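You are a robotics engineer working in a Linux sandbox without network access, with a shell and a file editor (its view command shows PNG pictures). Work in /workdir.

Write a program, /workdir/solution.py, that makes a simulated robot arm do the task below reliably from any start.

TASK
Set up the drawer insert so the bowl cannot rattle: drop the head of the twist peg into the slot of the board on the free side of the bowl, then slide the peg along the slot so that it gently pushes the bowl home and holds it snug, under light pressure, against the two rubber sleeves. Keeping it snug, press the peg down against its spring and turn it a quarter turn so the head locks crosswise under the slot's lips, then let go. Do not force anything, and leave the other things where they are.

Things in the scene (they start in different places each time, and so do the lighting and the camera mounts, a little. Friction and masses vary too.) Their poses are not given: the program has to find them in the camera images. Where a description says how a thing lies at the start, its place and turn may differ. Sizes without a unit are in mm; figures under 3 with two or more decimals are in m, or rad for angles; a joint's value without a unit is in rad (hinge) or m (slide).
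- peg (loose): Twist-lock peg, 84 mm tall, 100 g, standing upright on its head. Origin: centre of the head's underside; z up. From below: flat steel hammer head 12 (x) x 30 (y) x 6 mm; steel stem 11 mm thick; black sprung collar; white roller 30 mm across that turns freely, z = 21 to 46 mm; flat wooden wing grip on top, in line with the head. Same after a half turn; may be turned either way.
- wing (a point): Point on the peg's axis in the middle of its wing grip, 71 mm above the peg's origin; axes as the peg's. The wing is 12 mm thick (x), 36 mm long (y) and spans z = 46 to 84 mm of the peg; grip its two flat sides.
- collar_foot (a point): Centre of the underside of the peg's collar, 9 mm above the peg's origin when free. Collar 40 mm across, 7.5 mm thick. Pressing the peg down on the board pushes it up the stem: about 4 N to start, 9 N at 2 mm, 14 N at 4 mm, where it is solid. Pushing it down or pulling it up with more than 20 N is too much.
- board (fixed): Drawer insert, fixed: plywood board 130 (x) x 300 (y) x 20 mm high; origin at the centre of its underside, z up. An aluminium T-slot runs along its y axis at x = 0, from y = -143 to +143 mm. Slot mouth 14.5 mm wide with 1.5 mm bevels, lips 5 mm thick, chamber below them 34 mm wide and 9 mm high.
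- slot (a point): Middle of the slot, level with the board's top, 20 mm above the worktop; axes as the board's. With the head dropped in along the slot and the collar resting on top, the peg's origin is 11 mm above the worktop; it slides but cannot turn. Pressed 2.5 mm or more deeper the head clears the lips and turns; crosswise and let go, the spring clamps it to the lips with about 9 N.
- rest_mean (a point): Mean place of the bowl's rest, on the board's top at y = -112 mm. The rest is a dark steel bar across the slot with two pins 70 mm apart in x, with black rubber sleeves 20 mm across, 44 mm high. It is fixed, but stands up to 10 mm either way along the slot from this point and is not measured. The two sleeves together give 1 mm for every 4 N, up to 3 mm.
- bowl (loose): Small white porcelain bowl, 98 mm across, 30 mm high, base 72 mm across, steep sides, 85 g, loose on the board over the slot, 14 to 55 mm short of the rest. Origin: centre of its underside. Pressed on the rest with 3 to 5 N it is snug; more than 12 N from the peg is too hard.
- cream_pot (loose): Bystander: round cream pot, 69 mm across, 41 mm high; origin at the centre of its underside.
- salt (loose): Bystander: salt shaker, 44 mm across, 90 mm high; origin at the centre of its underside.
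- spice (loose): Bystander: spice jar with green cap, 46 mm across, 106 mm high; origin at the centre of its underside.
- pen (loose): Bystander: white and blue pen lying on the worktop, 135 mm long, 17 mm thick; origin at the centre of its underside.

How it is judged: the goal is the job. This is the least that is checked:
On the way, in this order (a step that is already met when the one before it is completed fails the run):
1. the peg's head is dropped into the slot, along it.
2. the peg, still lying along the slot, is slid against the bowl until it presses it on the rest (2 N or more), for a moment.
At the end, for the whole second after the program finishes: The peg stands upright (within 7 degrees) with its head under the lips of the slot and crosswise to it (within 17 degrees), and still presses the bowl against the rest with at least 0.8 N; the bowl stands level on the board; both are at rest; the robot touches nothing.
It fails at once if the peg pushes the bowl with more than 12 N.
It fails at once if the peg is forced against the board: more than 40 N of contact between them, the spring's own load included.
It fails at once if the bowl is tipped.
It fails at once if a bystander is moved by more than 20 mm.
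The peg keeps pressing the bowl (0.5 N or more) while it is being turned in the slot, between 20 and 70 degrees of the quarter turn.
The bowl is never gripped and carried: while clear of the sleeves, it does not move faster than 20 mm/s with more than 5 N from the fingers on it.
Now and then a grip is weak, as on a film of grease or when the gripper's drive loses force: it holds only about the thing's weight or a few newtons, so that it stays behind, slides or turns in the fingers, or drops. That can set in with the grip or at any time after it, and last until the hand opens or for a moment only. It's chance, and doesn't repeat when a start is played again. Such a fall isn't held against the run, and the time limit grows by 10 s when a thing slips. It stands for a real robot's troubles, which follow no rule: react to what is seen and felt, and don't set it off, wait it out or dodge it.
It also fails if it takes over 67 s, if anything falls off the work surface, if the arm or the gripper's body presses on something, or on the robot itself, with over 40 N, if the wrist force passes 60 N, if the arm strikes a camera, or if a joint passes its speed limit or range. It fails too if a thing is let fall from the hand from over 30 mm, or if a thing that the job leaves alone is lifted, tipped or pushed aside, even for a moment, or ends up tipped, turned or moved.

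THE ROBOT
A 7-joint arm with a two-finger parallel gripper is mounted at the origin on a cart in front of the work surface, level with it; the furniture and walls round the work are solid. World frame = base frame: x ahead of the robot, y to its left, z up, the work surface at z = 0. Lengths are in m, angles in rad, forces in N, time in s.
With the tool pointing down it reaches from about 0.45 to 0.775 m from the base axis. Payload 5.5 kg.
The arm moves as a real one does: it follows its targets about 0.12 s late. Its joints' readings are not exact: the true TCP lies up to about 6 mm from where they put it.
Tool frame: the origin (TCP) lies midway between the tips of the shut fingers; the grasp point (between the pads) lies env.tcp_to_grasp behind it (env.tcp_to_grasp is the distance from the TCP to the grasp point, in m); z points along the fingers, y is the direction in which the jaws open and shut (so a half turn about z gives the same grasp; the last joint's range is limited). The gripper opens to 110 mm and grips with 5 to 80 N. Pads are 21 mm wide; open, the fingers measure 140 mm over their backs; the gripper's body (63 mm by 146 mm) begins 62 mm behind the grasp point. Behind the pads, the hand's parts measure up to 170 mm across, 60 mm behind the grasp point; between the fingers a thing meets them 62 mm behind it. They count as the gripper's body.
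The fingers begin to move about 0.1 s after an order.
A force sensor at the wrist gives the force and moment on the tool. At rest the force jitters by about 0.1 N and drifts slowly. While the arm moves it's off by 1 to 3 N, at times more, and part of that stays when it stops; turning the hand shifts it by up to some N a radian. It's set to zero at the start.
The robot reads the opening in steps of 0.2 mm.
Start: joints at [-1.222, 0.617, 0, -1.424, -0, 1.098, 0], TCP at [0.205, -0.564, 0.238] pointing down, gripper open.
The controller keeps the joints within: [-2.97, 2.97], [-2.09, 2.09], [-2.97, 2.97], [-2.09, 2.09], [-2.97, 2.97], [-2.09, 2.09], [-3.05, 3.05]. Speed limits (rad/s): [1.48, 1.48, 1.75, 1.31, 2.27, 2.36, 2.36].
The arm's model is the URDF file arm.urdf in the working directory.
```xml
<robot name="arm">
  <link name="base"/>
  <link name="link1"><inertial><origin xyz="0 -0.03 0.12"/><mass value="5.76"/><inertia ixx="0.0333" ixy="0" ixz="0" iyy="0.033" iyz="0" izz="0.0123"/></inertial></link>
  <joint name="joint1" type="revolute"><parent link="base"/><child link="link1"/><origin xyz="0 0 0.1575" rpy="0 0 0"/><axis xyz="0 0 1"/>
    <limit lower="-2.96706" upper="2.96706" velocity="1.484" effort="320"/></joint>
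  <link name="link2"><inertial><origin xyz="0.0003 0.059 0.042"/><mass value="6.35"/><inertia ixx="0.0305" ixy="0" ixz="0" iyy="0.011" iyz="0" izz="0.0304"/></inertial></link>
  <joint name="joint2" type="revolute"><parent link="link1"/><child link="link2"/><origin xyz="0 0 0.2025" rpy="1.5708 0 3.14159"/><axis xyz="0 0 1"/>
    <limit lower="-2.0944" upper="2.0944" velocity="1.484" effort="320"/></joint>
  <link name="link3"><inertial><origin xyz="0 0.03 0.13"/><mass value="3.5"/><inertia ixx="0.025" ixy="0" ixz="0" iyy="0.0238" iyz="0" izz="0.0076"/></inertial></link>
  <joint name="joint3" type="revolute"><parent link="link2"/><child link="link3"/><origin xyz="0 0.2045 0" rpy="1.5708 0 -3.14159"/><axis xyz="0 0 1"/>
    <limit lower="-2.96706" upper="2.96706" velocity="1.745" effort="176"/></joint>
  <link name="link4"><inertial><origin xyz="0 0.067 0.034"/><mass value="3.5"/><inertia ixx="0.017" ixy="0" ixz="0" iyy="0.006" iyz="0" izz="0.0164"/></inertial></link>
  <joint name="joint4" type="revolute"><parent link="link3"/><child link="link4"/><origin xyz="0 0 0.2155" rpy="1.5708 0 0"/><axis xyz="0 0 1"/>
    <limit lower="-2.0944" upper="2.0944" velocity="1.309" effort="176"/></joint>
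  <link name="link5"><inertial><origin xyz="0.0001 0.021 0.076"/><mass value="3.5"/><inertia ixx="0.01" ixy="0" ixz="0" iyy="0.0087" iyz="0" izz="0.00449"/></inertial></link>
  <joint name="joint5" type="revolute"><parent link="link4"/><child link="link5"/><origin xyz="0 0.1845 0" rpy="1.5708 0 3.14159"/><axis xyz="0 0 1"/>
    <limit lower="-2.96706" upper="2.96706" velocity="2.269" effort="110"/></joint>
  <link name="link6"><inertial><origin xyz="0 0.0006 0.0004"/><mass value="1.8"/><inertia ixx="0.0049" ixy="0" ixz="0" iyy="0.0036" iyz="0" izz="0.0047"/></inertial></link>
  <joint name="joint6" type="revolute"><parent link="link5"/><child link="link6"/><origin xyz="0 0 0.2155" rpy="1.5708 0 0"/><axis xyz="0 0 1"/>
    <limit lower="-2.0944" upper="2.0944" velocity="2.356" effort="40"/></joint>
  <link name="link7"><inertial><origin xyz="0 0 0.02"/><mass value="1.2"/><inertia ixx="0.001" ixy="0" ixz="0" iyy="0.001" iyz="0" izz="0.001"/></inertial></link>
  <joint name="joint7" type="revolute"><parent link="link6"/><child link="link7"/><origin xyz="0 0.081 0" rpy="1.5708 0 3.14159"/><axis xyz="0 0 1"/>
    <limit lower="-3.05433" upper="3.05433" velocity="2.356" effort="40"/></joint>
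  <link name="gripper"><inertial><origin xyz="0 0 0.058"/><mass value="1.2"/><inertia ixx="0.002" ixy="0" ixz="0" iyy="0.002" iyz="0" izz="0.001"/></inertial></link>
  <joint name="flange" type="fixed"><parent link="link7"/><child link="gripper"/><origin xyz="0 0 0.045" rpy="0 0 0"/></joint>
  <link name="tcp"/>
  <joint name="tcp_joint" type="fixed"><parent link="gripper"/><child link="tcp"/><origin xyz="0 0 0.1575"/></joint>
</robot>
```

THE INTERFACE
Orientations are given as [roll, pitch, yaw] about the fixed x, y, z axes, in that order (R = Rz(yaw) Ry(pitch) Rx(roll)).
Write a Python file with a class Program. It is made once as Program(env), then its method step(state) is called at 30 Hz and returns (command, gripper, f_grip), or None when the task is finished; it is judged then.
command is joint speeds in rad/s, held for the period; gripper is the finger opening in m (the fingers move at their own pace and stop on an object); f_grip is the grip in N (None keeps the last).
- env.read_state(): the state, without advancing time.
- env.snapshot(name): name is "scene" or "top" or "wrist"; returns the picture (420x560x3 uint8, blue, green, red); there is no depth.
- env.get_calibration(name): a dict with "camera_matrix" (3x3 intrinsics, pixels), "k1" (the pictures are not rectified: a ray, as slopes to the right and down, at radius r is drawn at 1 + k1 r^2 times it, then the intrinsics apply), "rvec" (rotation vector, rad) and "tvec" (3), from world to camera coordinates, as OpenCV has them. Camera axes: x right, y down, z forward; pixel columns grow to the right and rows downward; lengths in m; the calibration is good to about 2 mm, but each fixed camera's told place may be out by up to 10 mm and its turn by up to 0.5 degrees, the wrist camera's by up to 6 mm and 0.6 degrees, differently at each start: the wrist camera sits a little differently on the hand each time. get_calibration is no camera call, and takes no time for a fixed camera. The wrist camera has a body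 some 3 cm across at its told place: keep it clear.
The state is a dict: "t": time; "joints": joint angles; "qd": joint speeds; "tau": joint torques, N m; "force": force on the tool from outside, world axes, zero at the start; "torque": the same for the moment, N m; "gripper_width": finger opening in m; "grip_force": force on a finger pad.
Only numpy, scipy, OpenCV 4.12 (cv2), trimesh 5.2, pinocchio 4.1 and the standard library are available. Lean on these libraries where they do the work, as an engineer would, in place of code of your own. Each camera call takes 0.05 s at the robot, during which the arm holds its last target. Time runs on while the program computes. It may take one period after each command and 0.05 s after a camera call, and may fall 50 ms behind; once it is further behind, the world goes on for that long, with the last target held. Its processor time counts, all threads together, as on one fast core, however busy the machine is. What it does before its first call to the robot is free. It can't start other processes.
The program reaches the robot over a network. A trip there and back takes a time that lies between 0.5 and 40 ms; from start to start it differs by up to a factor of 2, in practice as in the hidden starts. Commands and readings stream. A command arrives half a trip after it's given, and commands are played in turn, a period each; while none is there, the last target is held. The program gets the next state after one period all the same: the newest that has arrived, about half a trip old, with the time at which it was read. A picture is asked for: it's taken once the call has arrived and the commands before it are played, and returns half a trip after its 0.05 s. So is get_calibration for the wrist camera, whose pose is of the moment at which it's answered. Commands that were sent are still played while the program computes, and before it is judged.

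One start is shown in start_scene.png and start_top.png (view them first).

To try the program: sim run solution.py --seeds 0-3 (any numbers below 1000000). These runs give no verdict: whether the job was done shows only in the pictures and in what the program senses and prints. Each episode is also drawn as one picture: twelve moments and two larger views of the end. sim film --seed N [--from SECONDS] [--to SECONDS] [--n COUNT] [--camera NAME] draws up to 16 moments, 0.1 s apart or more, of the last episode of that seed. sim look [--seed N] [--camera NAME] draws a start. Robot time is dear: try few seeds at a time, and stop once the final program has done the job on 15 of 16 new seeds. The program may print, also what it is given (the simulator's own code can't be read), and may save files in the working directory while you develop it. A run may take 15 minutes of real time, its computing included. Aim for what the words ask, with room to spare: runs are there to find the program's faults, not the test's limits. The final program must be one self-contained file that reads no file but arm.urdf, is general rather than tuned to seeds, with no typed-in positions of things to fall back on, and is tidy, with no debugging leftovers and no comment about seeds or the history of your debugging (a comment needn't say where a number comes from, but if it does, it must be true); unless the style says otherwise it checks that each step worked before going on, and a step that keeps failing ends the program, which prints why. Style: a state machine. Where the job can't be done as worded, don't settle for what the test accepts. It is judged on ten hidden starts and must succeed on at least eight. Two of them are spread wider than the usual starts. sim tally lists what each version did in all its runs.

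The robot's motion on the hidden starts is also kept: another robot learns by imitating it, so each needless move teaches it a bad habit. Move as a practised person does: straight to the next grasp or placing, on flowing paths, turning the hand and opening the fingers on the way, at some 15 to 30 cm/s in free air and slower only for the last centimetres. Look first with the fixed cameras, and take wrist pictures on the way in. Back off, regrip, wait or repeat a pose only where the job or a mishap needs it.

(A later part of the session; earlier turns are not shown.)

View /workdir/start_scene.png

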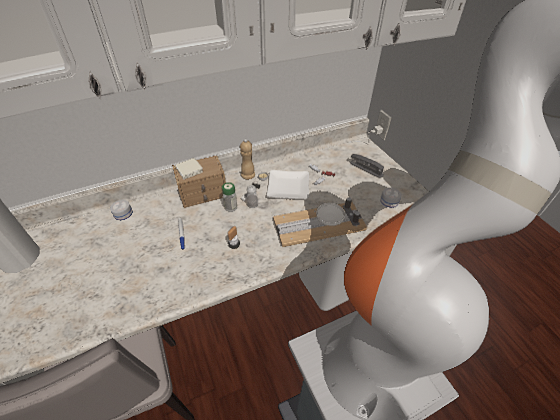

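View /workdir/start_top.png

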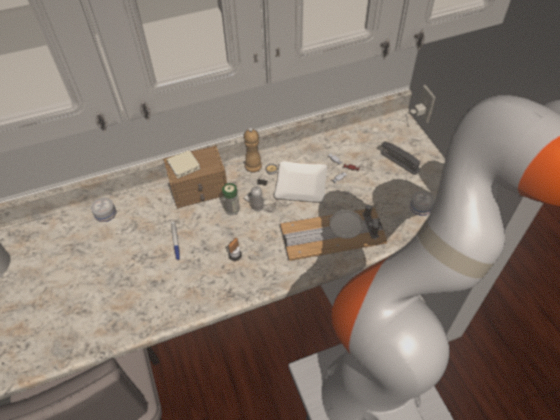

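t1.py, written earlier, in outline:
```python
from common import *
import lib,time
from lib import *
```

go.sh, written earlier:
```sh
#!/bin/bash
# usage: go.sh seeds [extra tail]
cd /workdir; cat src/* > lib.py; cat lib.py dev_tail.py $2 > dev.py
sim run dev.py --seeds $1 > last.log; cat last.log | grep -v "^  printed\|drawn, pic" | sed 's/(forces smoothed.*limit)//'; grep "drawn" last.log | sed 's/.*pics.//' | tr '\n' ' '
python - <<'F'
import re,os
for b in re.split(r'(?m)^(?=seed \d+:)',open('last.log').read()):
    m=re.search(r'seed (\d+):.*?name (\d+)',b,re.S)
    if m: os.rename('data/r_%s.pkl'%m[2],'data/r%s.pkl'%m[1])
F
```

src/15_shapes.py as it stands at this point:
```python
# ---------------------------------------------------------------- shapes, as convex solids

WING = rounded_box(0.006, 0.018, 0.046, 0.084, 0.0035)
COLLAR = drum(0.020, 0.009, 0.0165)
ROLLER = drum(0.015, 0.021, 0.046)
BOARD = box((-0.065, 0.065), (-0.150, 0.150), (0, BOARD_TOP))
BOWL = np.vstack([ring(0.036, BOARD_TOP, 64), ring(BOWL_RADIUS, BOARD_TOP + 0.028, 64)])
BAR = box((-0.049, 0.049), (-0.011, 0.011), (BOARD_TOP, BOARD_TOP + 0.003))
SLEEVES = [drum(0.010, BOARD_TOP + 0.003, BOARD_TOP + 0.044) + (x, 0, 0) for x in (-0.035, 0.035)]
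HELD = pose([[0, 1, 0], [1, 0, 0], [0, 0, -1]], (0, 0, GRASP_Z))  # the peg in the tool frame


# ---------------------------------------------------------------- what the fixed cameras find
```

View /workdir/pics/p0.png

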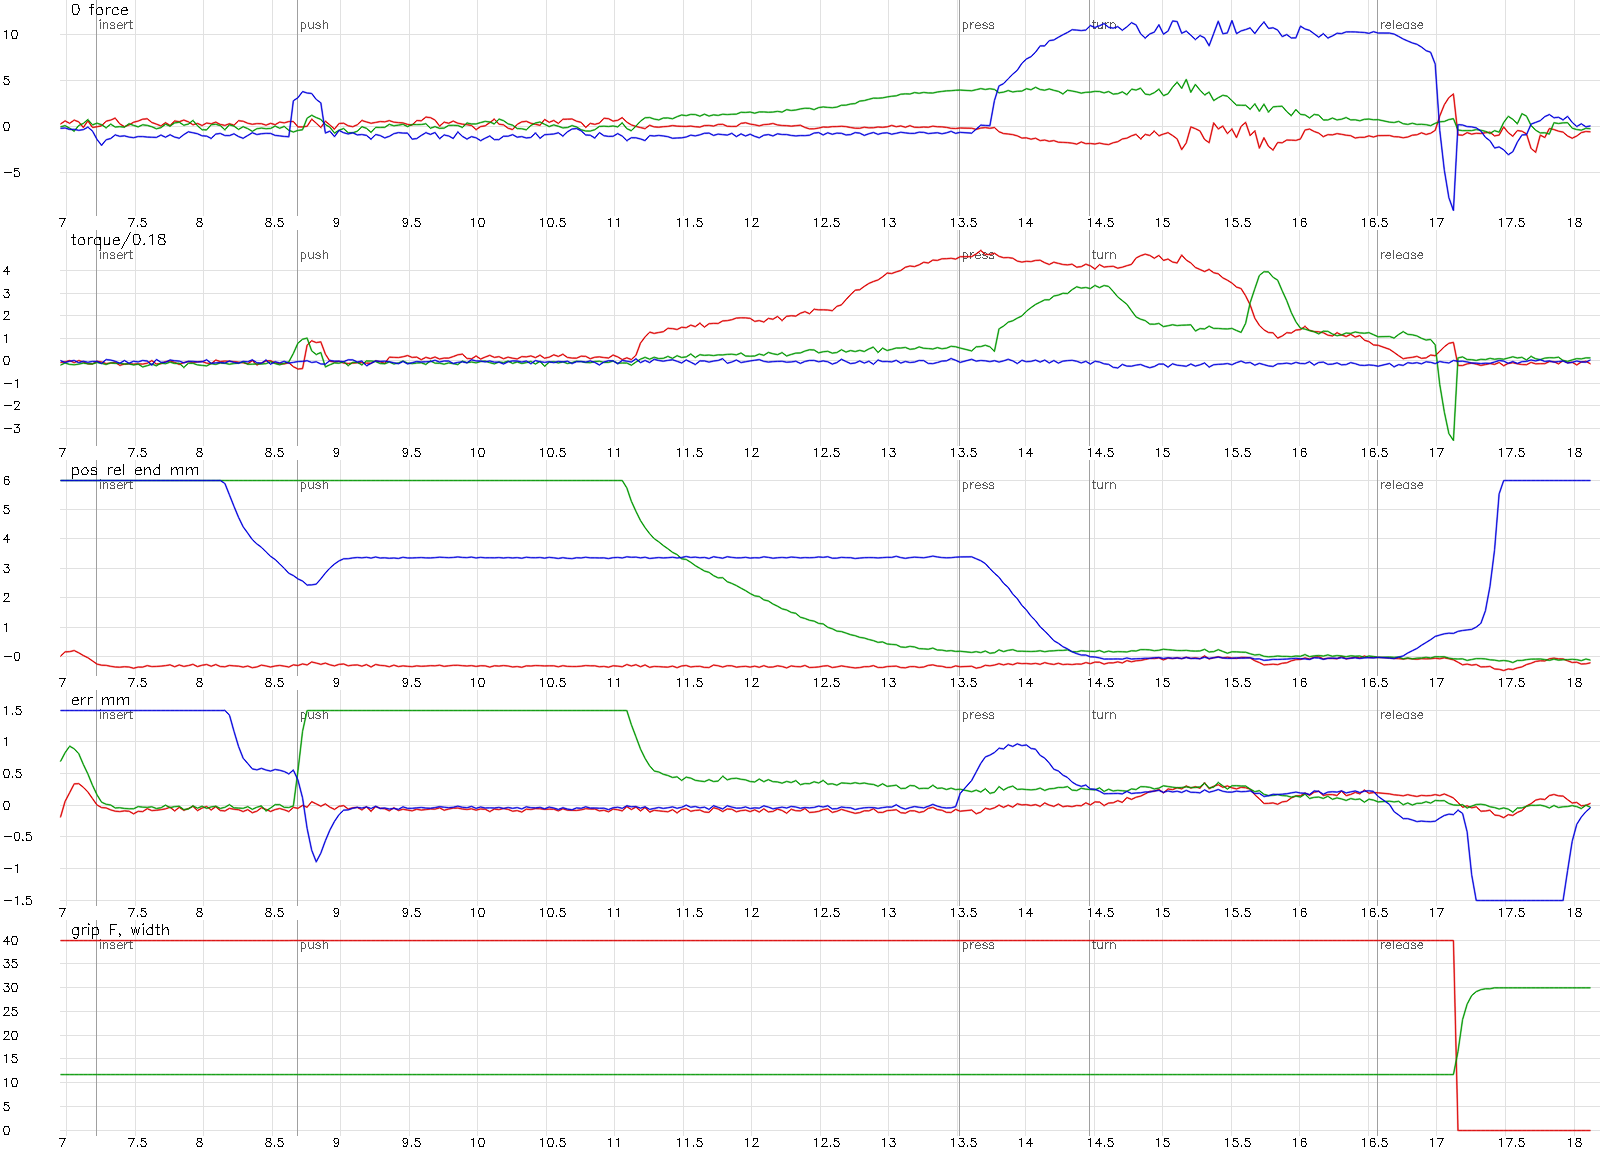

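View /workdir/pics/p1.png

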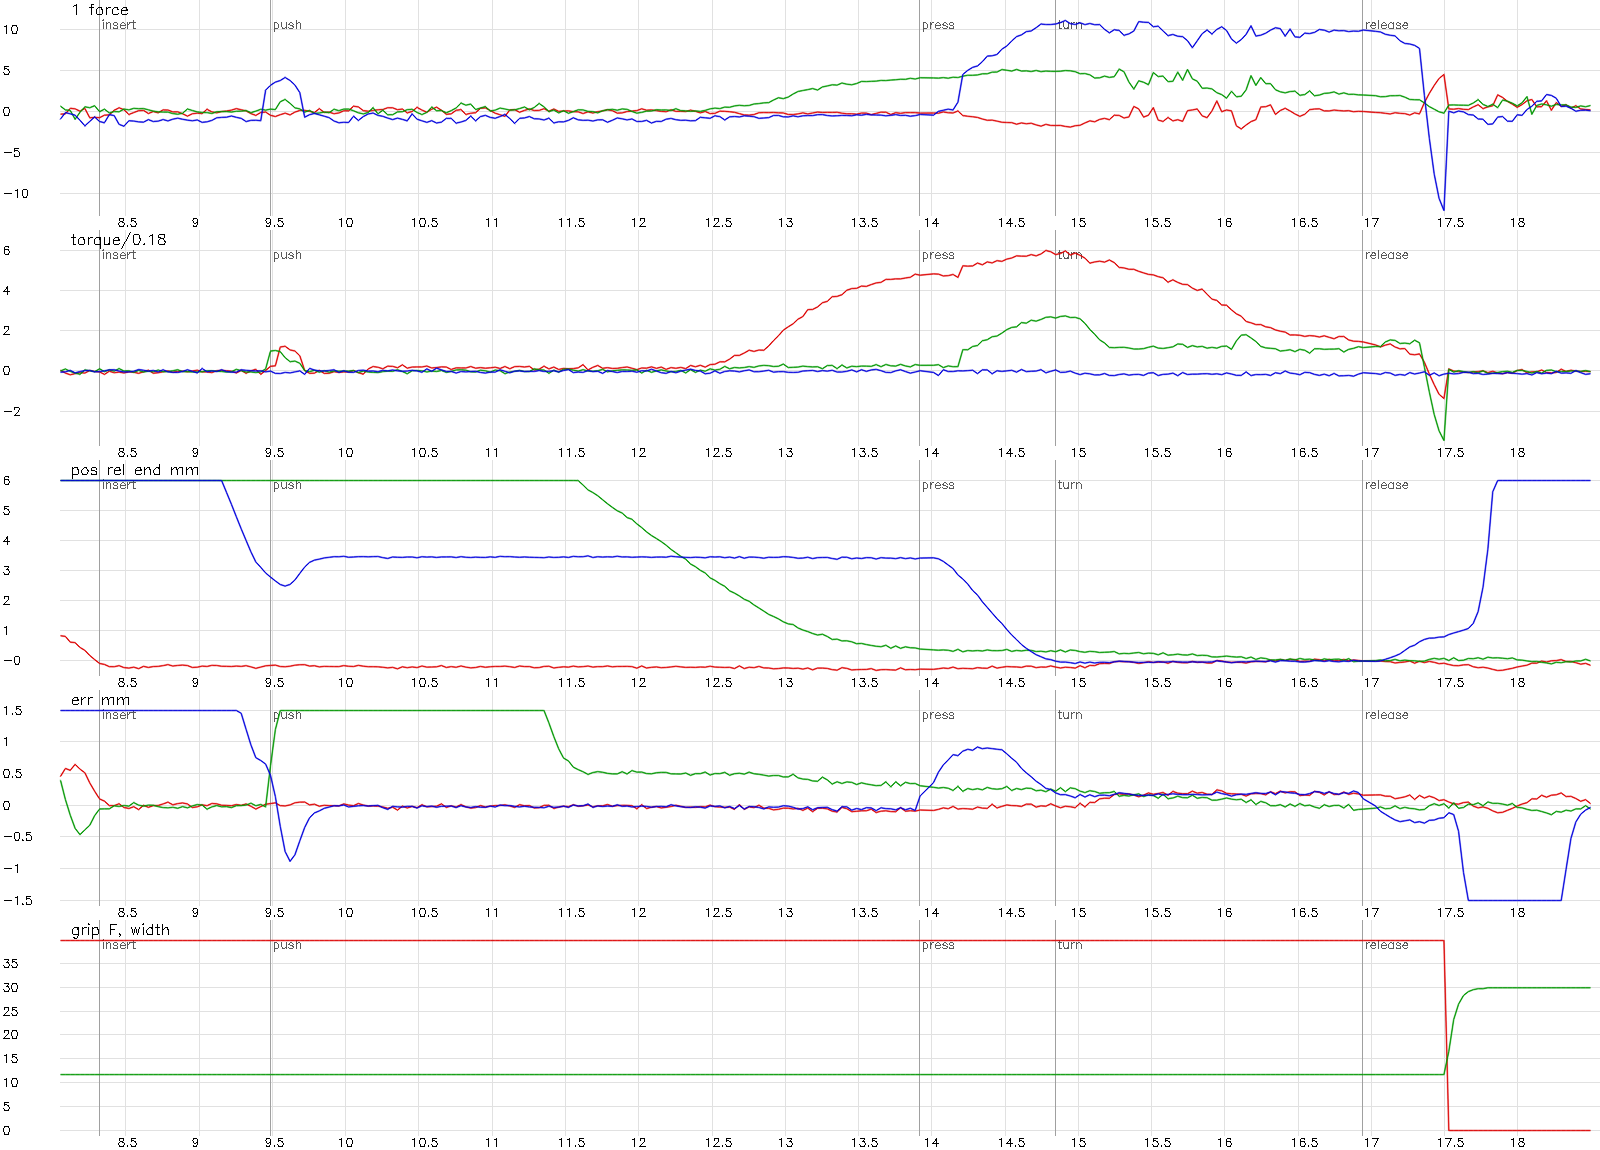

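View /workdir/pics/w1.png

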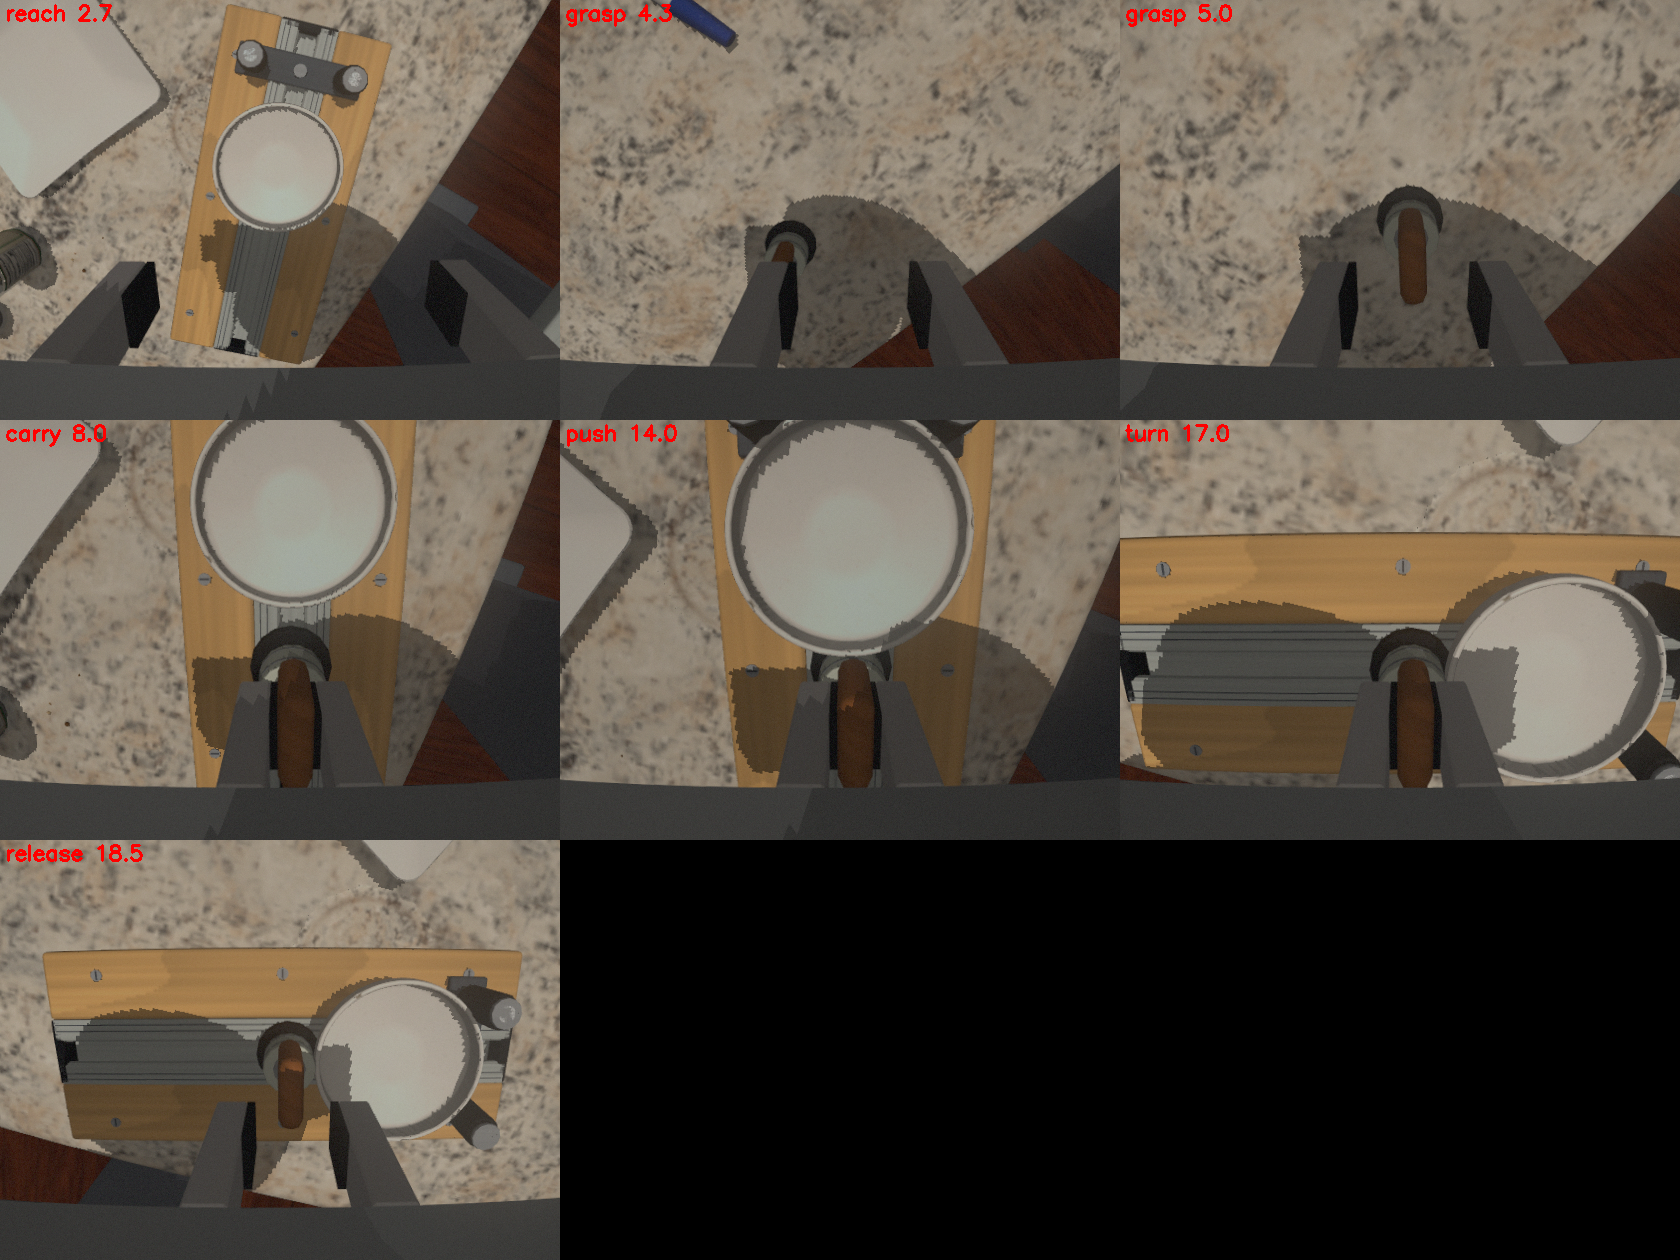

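```bash
cd /workdir; cat > t3.py <<'E'
from t1 import *
def views(s):
    d=pickle.load(open('data/r%s.pkl'%s,'rb'))
    for p in d['pics']:
        T=p['tool']; p['v']=View(p['im'],d['lens'],T@d['mount'],[apply(T,h) for h in hand_solids(p['st']['gripper_width'])])
    return d
if __name__=='__main__':
  ims=[]
  for s in(0,1):
    d=views(s); B0=d['board']
    for p in d['pics']:
        v=p['v']; T=p['tool']
        if p['tag'] in('carry','push','turn'):
            for sp in((0.001,0.002,0.002,0,0,0),(0.005,0.005,0.005,0,0,0),(0.005,0.005,0.005,0.05,0.05,0.05)):
                P,sh=fit(v,peg_edges,T@d['held'],sp,(4,3,2,2),about=(0,0,.04)); H=inv(T)@P
                print('      held',p['tag'],(apply(H,(0,0,.04))+[0,0,.04])*1e3,np.degrees(pin.log3((inv(HELD)@H)[:3,:3])),round(sh,2))
            if p['tag']!='push': ims.append(draw(v,P,peg_edges(v,P),k=6)[1150:2300,1450:2100])
        if p['tag'] in('reach','carry','push','turn','release'):
            by=float(p.get('bowl_y',-0.03)) if p['tag'] in('reach','carry') else -0.06
            for tl in(0,0.02):
                B,sh=fit(v,lambda v,b:board_edges(v,b,[BOWL+(0,by,0)]),B0,(.01,.01,.005,tl,tl,.04),(8,4,2,2),about=(0,0,0.02)); E=inv(B0)@B
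                bw,bs=measure_on_board(v,B,bowl_edges,by,0.03); 
                print(s,p['tag'],(apply(E,(0,0,.02))-[0,0,.02])*1e3,np.degrees(pin.log3(E[:3,:3])),round(sh,2),'bowl in B0',apply(E,(*bw,0.05))*1e3,round(bs,2),'tcp in B0',(inv(B0)@T)[:3,3]*1e3)
  cv2.imwrite('pics/a.png',cv2.resize(np.hstack(ims),None,fx=0.7,fy=0.7,interpolation=cv2.INTER_AREA))
E
python t3.py
```

View /workdir/pics/a.png

```text
0 reach [ 0.92  2.53 -0.42] [ 0.   -0.   -0.09] 0.54 bowl in B0 [  1.08 -19.51  49.58] 0.53 tcp in B0 [ -7.65 -45.2  192.8 ]
0 reach [ 0.96  2.52 -0.1 ] [ 0.24 -0.14 -0.13] 0.57 bowl in B0 [  1.1  -19.52  49.81] 0.55 tcp in B0 [ -7.65 -45.2  192.8 ]
      held carry [-0.82 -0.16 51.56] [-0. -0.  0.] 0.89
      held carry [-0.95 -0.13 51.1 ] [-0. -0.  0.] 0.87
      held carry [-0.09 -0.01 53.05] [-0.86  0.5  -1.18] 0.92
0 carry [-0.   -0.01  0.  ] [0. 0. 0.] 0.76 bowl in B0 [  1.07 -21.16  50.  ] 0.45 tcp in B0 [-0.64 56.29 98.32]
0 carry [-0.02  0.29  0.12] [-0.2  -0.09 -0.  ] 0.76 bowl in B0 [  0.99 -21.05  50.2 ] 0.46 tcp in B0 [-0.64 56.29 98.32]
      held push [-0.57 -0.15 52.51] [-0.  0.  0.] 0.46
      held push [-0.55 -0.15 52.53] [-0.  0.  0.] 0.46
      held push [-0.36 -0.04 53.87] [-1.53  0.31 -0.68] 0.48
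0 push [0.15 0.01 0.27] [0. 0. 0.] 0.87 bowl in B0 [  1.74 -57.17  50.27] 0.39 tcp in B0 [ 0.12  6.72 64.37]
0 push [0.14 0.   0.18] [-0.18  0.    0.01] 0.87 bowl in B0 [  1.71 -57.12  50.36] 0.39 tcp in B0 [ 0.12  6.72 64.37]
      held turn [ 0.12 -0.21 52.9 ] [-0.  0.  0.] 0.8
      held turn [ 0.19 -0.22 53.11] [-0.  0.  0.] 0.8
      held turn [-0.61  0.15 51.37] [ 0.84  0.87 -1.25] 0.9
0 turn [-0.24 -0.28  0.58] [ 0. -0. -0.] 0.5 bowl in B0 [  1.77 -54.09  50.58] 0.39 tcp in B0 [-0.27  6.16 60.96]
0 turn [-0.16  0.09  0.52] [-0.17  0.31  0.02] 0.51 bowl in B0 [  1.76 -54.2   50.67] 0.39 tcp in B0 [-0.27  6.16 60.96]
0 release [-0.06 -0.42  0.62] [ 0.   -0.   -0.02] 0.54 bowl in B0 [  1.36 -54.84  50.62] 0.43 tcp in B0 [ -0.44   6.08 116.88]
0 release [-0.09 -0.    0.64] [-0.27 -0.02  0.02] 0.53 bowl in B0 [  1.39 -54.79  50.9 ] 0.43 tcp in B0 [ -0.44   6.08 116.88]
1 reach [ 0.95 -0.01 -0.  ] [0.   0.   0.02] 0.58 bowl in B0 [  1.32 -39.81  50.  ] 0.73 tcp in B0 [ -9.48 -22.71 192.58]
1 reach [ 0.97 -0.24 -0.05] [0.4  0.14 0.02] 0.58 bowl in B0 [  1.3  -39.85  49.67] 0.69 tcp in B0 [ -9.48 -22.71 192.58]
      held carry [-0.69 -0.19 51.25] [-0. -0. -0.] 0.89
      held carry [-0.72 -0.18 51.15] [-0. -0. -0.] 0.86
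      held carry [-0.25 -0.26 52.15] [-0.65 -0.12  0.53] 0.92
1 carry [-0. -0.  0.] [ 0. -0. -0.] 0.78 bowl in B0 [  1.05 -39.19  50.  ] 0.52 tcp in B0 [ 1.95 37.63 98.89]
1 carry [ 0.02 -0.   -0.01] [0.05 0.05 0.  ] 0.78 bowl in B0 [  1.06 -39.18  49.96] 0.52 tcp in B0 [ 1.95 37.63 98.89]
      held push [-0.12 -0.22 52.79] [-0. -0. -0.] 0.49
      held push [-0.08 -0.22 52.9 ] [-0. -0. -0.] 0.51
      held push [ 0.17 -0.32 53.63] [-0.58 -0.19  0.73] 0.5
1 push [0.16 0.   0.02] [0.   0.   0.03] 0.94 bowl in B0 [  1.71 -67.17  50.02] 0.42 tcp in B0 [ 0.13 -3.59 64.65]
1 push [0.16 0.   0.02] [-0.01 -0.    0.03] 0.94 bowl in B0 [  1.71 -67.17  50.04] 0.42 tcp in B0 [ 0.13 -3.59 64.65]
      held turn [ 0.15 -0.04 52.64] [-0. -0. -0.] 0.85
      held turn [ 0.17 -0.04 52.7 ] [-0. -0. -0.] 0.86
      held turn [-0.23  0.13 51.85] [ 0.49  0.51 -1.09] 0.84
1 turn [-0.14  0.2   0.25] [0. 0. 0.] 0.45 bowl in B0 [  2.6  -64.9   50.25] 0.39 tcp in B0 [-0.05 -3.96 61.23]
1 turn [-0.11  0.58  1.19] [-0.55  0.02  0.03] 0.47 bowl in B0 [  2.8  -64.44  51.82] 0.41 tcp in B0 [-0.05 -3.96 61.23]
1 release [ 0.07 -0.46  0.2 ] [ 0.   -0.   -0.03] 0.52 bowl in B0 [  2.26 -65.7   50.2 ] 0.42 tcp in B0 [ -0.18  -3.96 117.2 ]
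1 release [-0.03 -0.26  0.27] [-0.15 -0.27 -0.02] 0.51 bowl in B0 [  2.28 -65.6   50.45] 0.42 tcp in B0 [ -0.18  -3.96 117.2 ]
```

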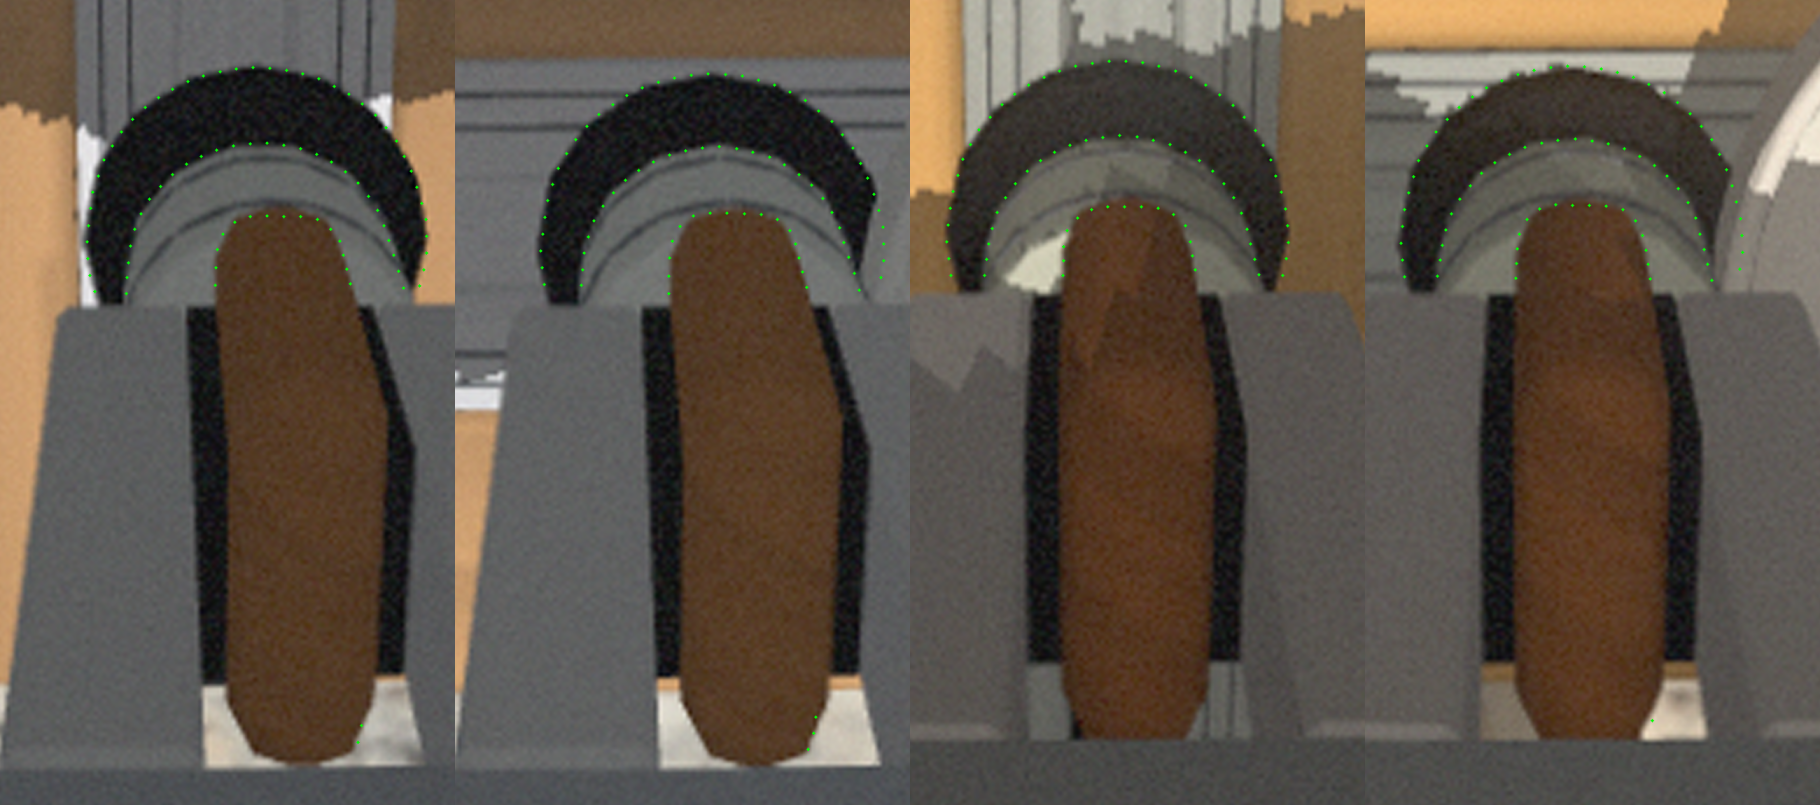

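```bash
cd /workdir; cat > t4.py <<'E'
from t3 import *
from scipy.optimize import least_squares
PP=[]
for s in(0,1):
    d=views(s); B0=d['board']
    for p in d['pics']:
        v=p['v']; T=p['tool']
        if p['tag'] in('reach','carry','push','turn','release'):
            by=float(p.get('bowl_y',-0.03)) if p['tag'] in('reach','carry') else -0.06
            B,sh=fit(v,lambda v,b:board_edges(v,b,[BOWL+(0,by,0)]),B0,(.01,.01,.005,0,0,.04),(8,4,2,2),about=(0,0,0.02))
            bw,bs=measure_on_board(v,B,bowl_edges,by,0.03); W=B@pose(p=(*bw,0))
            pts,uv,n=trace(v,W,bowl_edges(v,W)[0],6)
            Q=np.array([apply(inv(B0),v.on_plane(u,B[2,3]+0.049)) for u in uv])[:,:2]
            so=least_squares(lambda x:norm(Q-x[:2],axis=1)-x[2],[*bw,0.049],loss='cauchy',f_scale=2e-4)
            print(s,p['tag'],so.x*1e3,np.median(abs(so.fun))*1e3,len(Q))
            an=np.degrees(np.arctan2(*(Q-so.x[:2]).T[::-1])); o=np.argsort(an); PP.append(('%d %s'%(s,p['tag']),np.r_[-180,an[o],180],np.r_[0,np.clip(so.fun[o]*1e3,-1.5,1.5),0]))
plot(PP,'pics/a.png',H=130,W=1200)
E
python t4.py
```

View /workdir/pics/a.png

```text
0 reach [  1.14 -18.15  49.67] 0.1939971844330396 69
0 carry [  0.29 -21.66  49.48] 0.1201259204368782 96
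0 push [  1.11 -58.1   49.49] 0.08925673050806313 88
0 turn [  4.13 -53.18  46.81] 0.06991766758683224 40
0 release [  2.73 -54.25  47.75] 0.14016648260938708 51
1 reach [  1.5  -39.47  49.27] 0.16485306724166315 75
1 carry [  0.55 -40.5   49.44] 0.16619266257381776 97
1 push [  1.38 -68.67  49.52] 0.1459323086775502 85
1 turn [  3.43 -64.36  48.29] 0.0919165640967598 41
1 release [  0.52 -65.78  50.66] 0.14902745675081028 48
```

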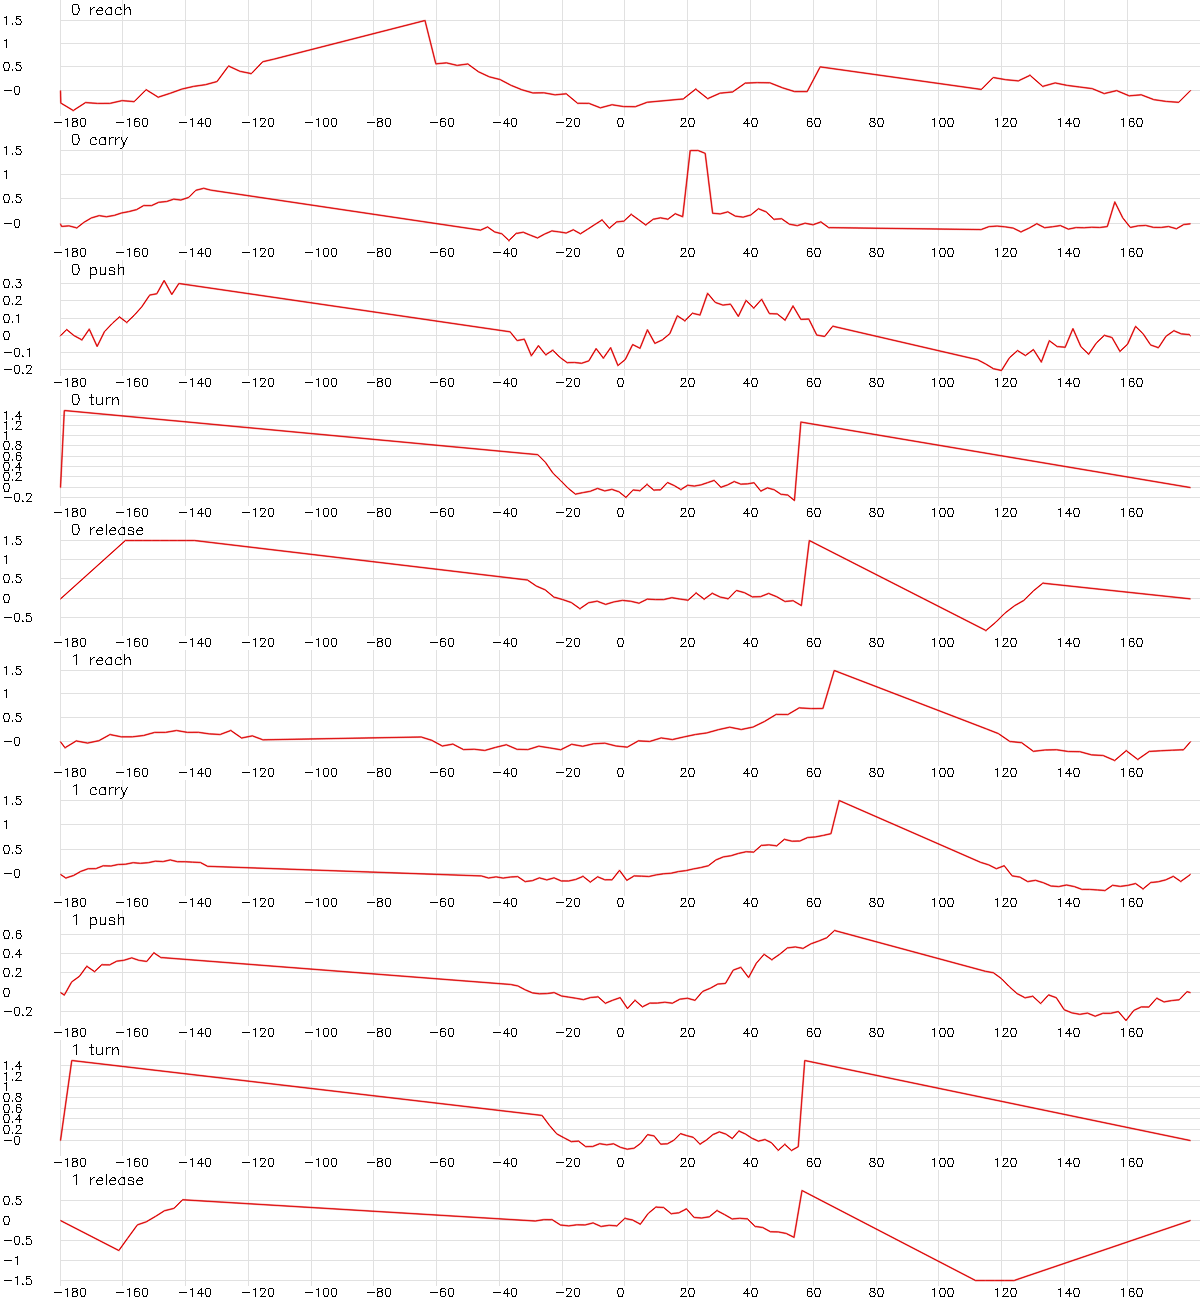

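```bash
cd /workdir; cat > cal_tail.py <<'E'
_Q=Program
class Program(_Q):
    def grasp(s):
        yield from s.finish(wait=0.3)
        yaw=s.arm.goal[3]; v,_=s.look(); s.peg,_=measure_peg(v,s.peg)
        b=np.arctan2(s.peg[1,3],s.peg[0,3])+np.pi
        y0=s.at_peg(0,yaw)[3]
        for k in (1,2,3,0):
            y=y0+k*np.pi/2
            y=b+wrap(y-b)
            if abs(y-b)>2.95: continue
            g=s.at_peg(0.036,yaw); g[3]=y; s.arm.go(g); yield from s.finish(wait=0.35); s.look()
            if k in(2,0):
                s.arm.go(g-[0,0,0.036,0,0]); yield from s.finish(wait=0.35); s.look()
                if k==2: s.arm.go(g)
        s.opening=0
        yield from s.finish(wait=0.8); s.look()
        return None
E
./go.sh 3-4 cal_tail.py; mv data/r3.pkl data/rc3.pkl; mv data/r4.pkl data/rc4.pkl
cat > t5.py <<'E'
from t3 import *
from scipy.optimize import least_squares
data=[]
for s in('c3','c4'):
    d=views(s); ps=d['pics'][1:]; P0=ps[-1]['peg']
    for p in ps:
        P,sh=measure_peg(p['v'],P0,0.004,(0,)); p['P']=P; print(s,(inv(P0)@p['tool'])[:3,3]*1e3,round(np.degrees(yaw_of(p['tool']))),P[:3,3]*1e3,np.degrees(yaw_of(P)).round(1),round(sh,2))
    data.append((d,ps[:-1],P0))
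def shapes(g):
    # collar R, collar z0, roller R, roller z0, wing hx, hy, bottom, top, radius
    return rounded_box(g[4],g[5],g[6],g[7],g[8]),drum(g[0],g[1],0.0165),drum(g[2],g[3],0.046)
g0=np.array([20,9,15,21,6,18,46,84,3.5])*1e-3
def support(v,T,solid,uv,n):
    q=v.project(solid,T); return (q@n.T).min(0)-(uv*n).sum(1)
obs=[]
for i,(d,ps,P0) in enumerate(data):
    for p in ps:
        tr=[trace(p['v'],p['P'],e,3) for e in peg_edges(p['v'],p['P'])]; obs.append((i,p,tr))
def res(x,show=False):
    g=x[:9]*1e-3; S=shapes(g); r=[]
    for i,p,tr in obs:
        y=x[9+12*i:21+12*i]*1e-3; d,_,P0=data[i]; T=nudge(P0,y[:6]); v=p['v']; v.camera=p['tool']@pose(p=y[6:9])@nudge(np.eye(4),np.r_[0,0,0,y[9:]],(0,0,-.013))@d['mount']
        rr=[support(v,T,S[k],tr[k][1],tr[k][2]*(1,-1,1)[k]) for k in range(3)]; r+=rr
        if show: print(i,[(np.median(a).round(2),np.median(abs(a)).round(2)) for a in rr])
    r.append((x[:9]-g0*1e3)/np.array([.3,1,.3,1,.3,.5,2,.1,2])*0.5)
    for i in range(len(data)): r.append(x[12+12*i:14+12*i]/8*.5); r.append(x[15+12*i:21+12*i]/np.array([.5,.5,.2,4,4,4])*.5)
    return np.concatenate(r)
so=least_squares(res,np.r_[g0*1e3,np.zeros(24)],loss='soft_l1',f_scale=0.3,diff_step=None,x_scale=1,max_nfev=25,jac=lambda x:np.stack([(res(x+e)-res(x-e))/0.04 for e in np.eye(len(x))*0.02],1))
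print(so.x[:9]);print(so.x[9:].reshape(2,12)); res(so.x,True)
for i,(d,ps,P0) in enumerate(data): print(nudge(P0,so.x[9+12*i:15+12*i]*1e-3)[:3,3]*1e3, d['board'][2,3])
E
python t5.py
```

```text
seed 3: ran (19.75 s, 0.17 s of it while the program computed)
  peaks : {'wrist_N': 4.11, 'joint_speed': 0.59}
    0.00 -> survey
    0.36 -> reach
    2.48 flyover 0.5714 0.68 0.5455 -0.0382 -0.1127 0.027
    3.88 -> grasp
    name 345486
seed 4: ran (20.32 s, 0.17 s of it while the program computed)
  peaks : {'wrist_N': 4.09, 'joint_speed': 0.59}
    0.00 -> survey
    0.36 -> reach
    3.01 flyover 0.5843 0.4658 0.5364 -0.0298 -0.1137 0.0364
    4.28 -> grasp
    name 665310
2 run
film_29_3.png film_29_4.png c3 [  2.41  -2.12 114.54] 168 [502.99 269.25 -10.02] 69.3 0.95
c3 [-0.02 -0.05 91.04] -111 [504.5  266.53 -10.08] 68.6 0.93
c3 [ 0.02  0.01 91.01] -21 [506.88 268.53  -7.78] 69.1 0.91
c3 [-0.03 -0.04 55.02] -21 [506.25 268.59  -5.05] 69.0 0.95
c3 [-0.02  0.01 90.98] 69 [505.91 270.75  -8.5 ] 68.4 0.95
c3 [-0.04 -0.   90.98] 159 [503.33 269.39  -8.89] 68.8 0.92
c3 [ 0.01  0.01 55.01] 159 [503.35 269.36  -7.49] 68.8 0.93
c3 [-0.03  0.01 55.  ] 159 [504.06 268.71  -4.51] 70.0 0.91
c4 [-10.56   1.47 114.54] 84 [414.1  381.12 -10.1 ] -1.7 0.93
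c4 [ 0.03 -0.03 91.  ] 178 [411.18 378.91 -10.52] -1.6 0.9
c4 [-0.04  0.03 91.  ] -92 [413.91 376.77  -9.11] -0.9 0.94
c4 [ 0.01 -0.03 55.  ] -92 [413.79 377.03  -7.04] -1.0 0.93
c4 [-0.04 -0.02 90.99] -2 [416.12 379.1  -10.12] -1.1 0.94
c4 [-0.01 -0.04 91.  ] 88 [413.66 380.85  -8.45] -0.6 0.95
c4 [ 0.01 -0.04 55.02] 88 [413.65 380.54  -7.  ] -0.5 0.96
c4 [ 0.01 -0.05 55.  ] 88 [413.91 379.7   -4.1 ] -0.2 0.91
[19.71 11.3  14.72 23.74  5.69 17.59 45.72 84.11  4.51]
[[  0.19  -1.99   5.83   1.45   4.56 -15.61   0.37   0.02   0.     1.9   -2.02  -5.57]
 [ -0.33  -2.18   5.5   -4.32   1.04   2.76   0.26  -0.03  -0.     0.35  -3.2    3.42]]
0 [(np.float64(-0.17), np.float64(0.25)), (np.float64(-0.12), np.float64(0.19)), (np.float64(0.06), np.float64(0.18))]
0 [(np.float64(0.02), np.float64(0.24)), (np.float64(-0.05), np.float64(0.18)), (np.float64(0.11), np.float64(0.2))]
0 [(np.float64(-0.06), np.float64(0.22)), (np.float64(-0.06), np.float64(0.18)), (np.float64(0.0), np.float64(0.26))]
0 [(np.float64(0.07), np.float64(0.21)), (np.float64(-0.01), np.float64(0.25)), (np.float64(0.2), np.float64(0.25))]
0 [(np.float64(0.07), np.float64(0.27)), (np.float64(-0.06), np.float64(0.17)), (np.float64(-0.0), np.float64(0.19))]
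0 [(np.float64(-0.06), np.float64(0.22)), (np.float64(-0.01), np.float64(0.16)), (np.float64(0.26), np.float64(0.28))]
0 [(np.float64(-0.01), np.float64(0.21)), (np.float64(-0.08), np.float64(0.19)), (np.float64(0.07), np.float64(0.31))]
1 [(np.float64(-0.06), np.float64(0.15)), (np.float64(-0.0), np.float64(0.11)), (np.float64(-0.31), np.float64(0.31))]
1 [(np.float64(0.03), np.float64(0.15)), (np.float64(0.14), np.float64(0.18)), (np.float64(-0.04), np.float64(0.23))]
1 [(np.float64(0.05), np.float64(0.14)), (np.float64(0.06), np.float64(0.11)), (np.float64(-0.22), np.float64(0.32))]
1 [(np.float64(0.12), np.float64(0.22)), (np.float64(-0.07), np.float64(0.19)), (np.float64(-0.19), np.float64(0.33))]
1 [(np.float64(-0.04), np.float64(0.13)), (np.float64(0.14), np.float64(0.17)), (np.float64(-0.09), np.float64(0.22))]
1 [(np.float64(0.0), np.float64(0.26)), (np.float64(-0.05), np.float64(0.15)), (np.float64(-0.21), np.float64(0.21))]
1 [(np.float64(-0.06), np.float64(0.21)), (np.float64(0.04), np.float64(0.21)), (np.float64(0.05), np.float64(0.25))]
[505.05 268.73  -3.73] -0.005697658271223241
[413.68 378.81  -4.02] -0.005581131028333793
```

```bash
cd /workdir; python - <<'E'
s=open('src/15_shapes.py').read()
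s=s.replace('''WING = rounded_box(0.006, 0.018, 0.046, 0.084, 0.0035)
COLLAR = drum(0.020, 0.009, 0.0165)
ROLLER = drum(0.015, 0.021, 0.046)''','''# The peg's parts have rounded edges: these are the sizes of their outlines as seen from above.
WING = rounded_box(0.0057, 0.0176, 0.0457, 0.0841, 0.0045)
COLLAR = drum(0.0197, 0.0113, 0.0165)
ROLLER = drum(0.0147, 0.0237, 0.046)''').replace("ring(BOWL_RADIUS, BOARD_TOP + 0.028, 64)","ring(0.0495, BOARD_TOP + 0.029, 64)")
open('src/15_shapes.py','w').write(s)
E
cat src/* > lib.py; python t5.py | head -16; python t3.py | grep -v "^[01]"
```

```text
c3 [  2.41  -2.12 114.54] 168 [505.22 269.1   -4.27] 68.6 1.0
c3 [-0.02 -0.05 91.04] -111 [505.15 269.    -4.32] 68.3 0.98
c3 [ 0.02  0.01 91.01] -21 [504.66 269.07  -3.03] 68.5 1.0
c3 [-0.03 -0.04 55.02] -21 [504.02 269.18  -1.6 ] 68.1 0.97
c3 [-0.02  0.01 90.98] 69 [505.18 268.43  -3.09] 68.3 1.0
c3 [-0.04 -0.   90.98] 159 [505.4  268.83  -4.06] 68.0 1.0
c3 [ 0.01  0.01 55.01] 159 [505.51 268.75  -3.64] 68.0 1.0
c3 [-0.03  0.01 55.  ] 159 [505.27 268.4   -4.04] 68.9 1.0
c4 [-10.56   1.47 114.54] 84 [413.84 379.02  -3.91] -1.1 0.99
c4 [ 0.03 -0.03 91.  ] 178 [413.78 379.04  -4.34] -1.3 0.98
c4 [-0.04  0.03 91.  ] -92 [413.75 379.01  -4.08] -1.5 0.98
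c4 [ 0.01 -0.03 55.  ] -92 [413.66 379.18  -3.55] -1.9 0.98
c4 [-0.04 -0.02 90.99] -2 [413.6  378.96  -4.02] -1.1 0.97
c4 [-0.01 -0.04 91.  ] 88 [413.81 378.69  -3.12] -1.3 0.98
c4 [ 0.01 -0.04 55.02] 88 [413.79 378.47  -3.37] -1.5 0.98
c4 [ 0.01 -0.05 55.  ] 88 [413.99 378.46  -3.43] -1.6 1.0
      held carry [-2.15 -0.01 50.85] [-0. -0.  0.] 0.96
      held carry [-2.31  0.02 50.35] [-0. -0.  0.] 0.99
      held carry [-2.2  -0.   50.67] [-0.04 -0.09 -0.25] 0.98
      held push [-2.26  0.03 50.51] [-0.  0.  0.] 0.54
      held push [-2.34  0.06 50.32] [-0.  0.  0.] 0.55
      held push [-2.3   0.06 50.6 ] [-0.34 -0.02 -0.34] 0.54
      held turn [-1.91  0.08 50.73] [-0.  0.  0.] 0.78
      held turn [-1.86  0.06 50.93] [-0.  0.  0.] 0.77
      held turn [-2.64  0.24 48.57] [ 1.45  0.32 -0.81] 0.87
      held carry [-1.88 -0.11 50.91] [-0. -0. -0.] 1.0
      held carry [-1.98 -0.1  50.59] [-0. -0. -0.] 1.0
      held carry [-1.99 -0.11 50.49] [-0.08  0.04 -0.01] 1.0
      held push [-1.82 -0.15 51.03] [-0. -0. -0.] 0.55
      held push [-1.79 -0.15 51.17] [-0. -0. -0.] 0.56
      held push [-1.85 -0.24 50.85] [ 0.18 -0.24  0.66] 0.54
      held turn [-1.26  0.01 52.19] [-0. -0. -0.] 0.83
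      held turn [-1.29  0.02 52.1 ] [-0. -0. -0.] 0.85
      held turn [-1.64  0.07 51.2 ] [ 0.82 -0.04 -0.21] 0.9
```

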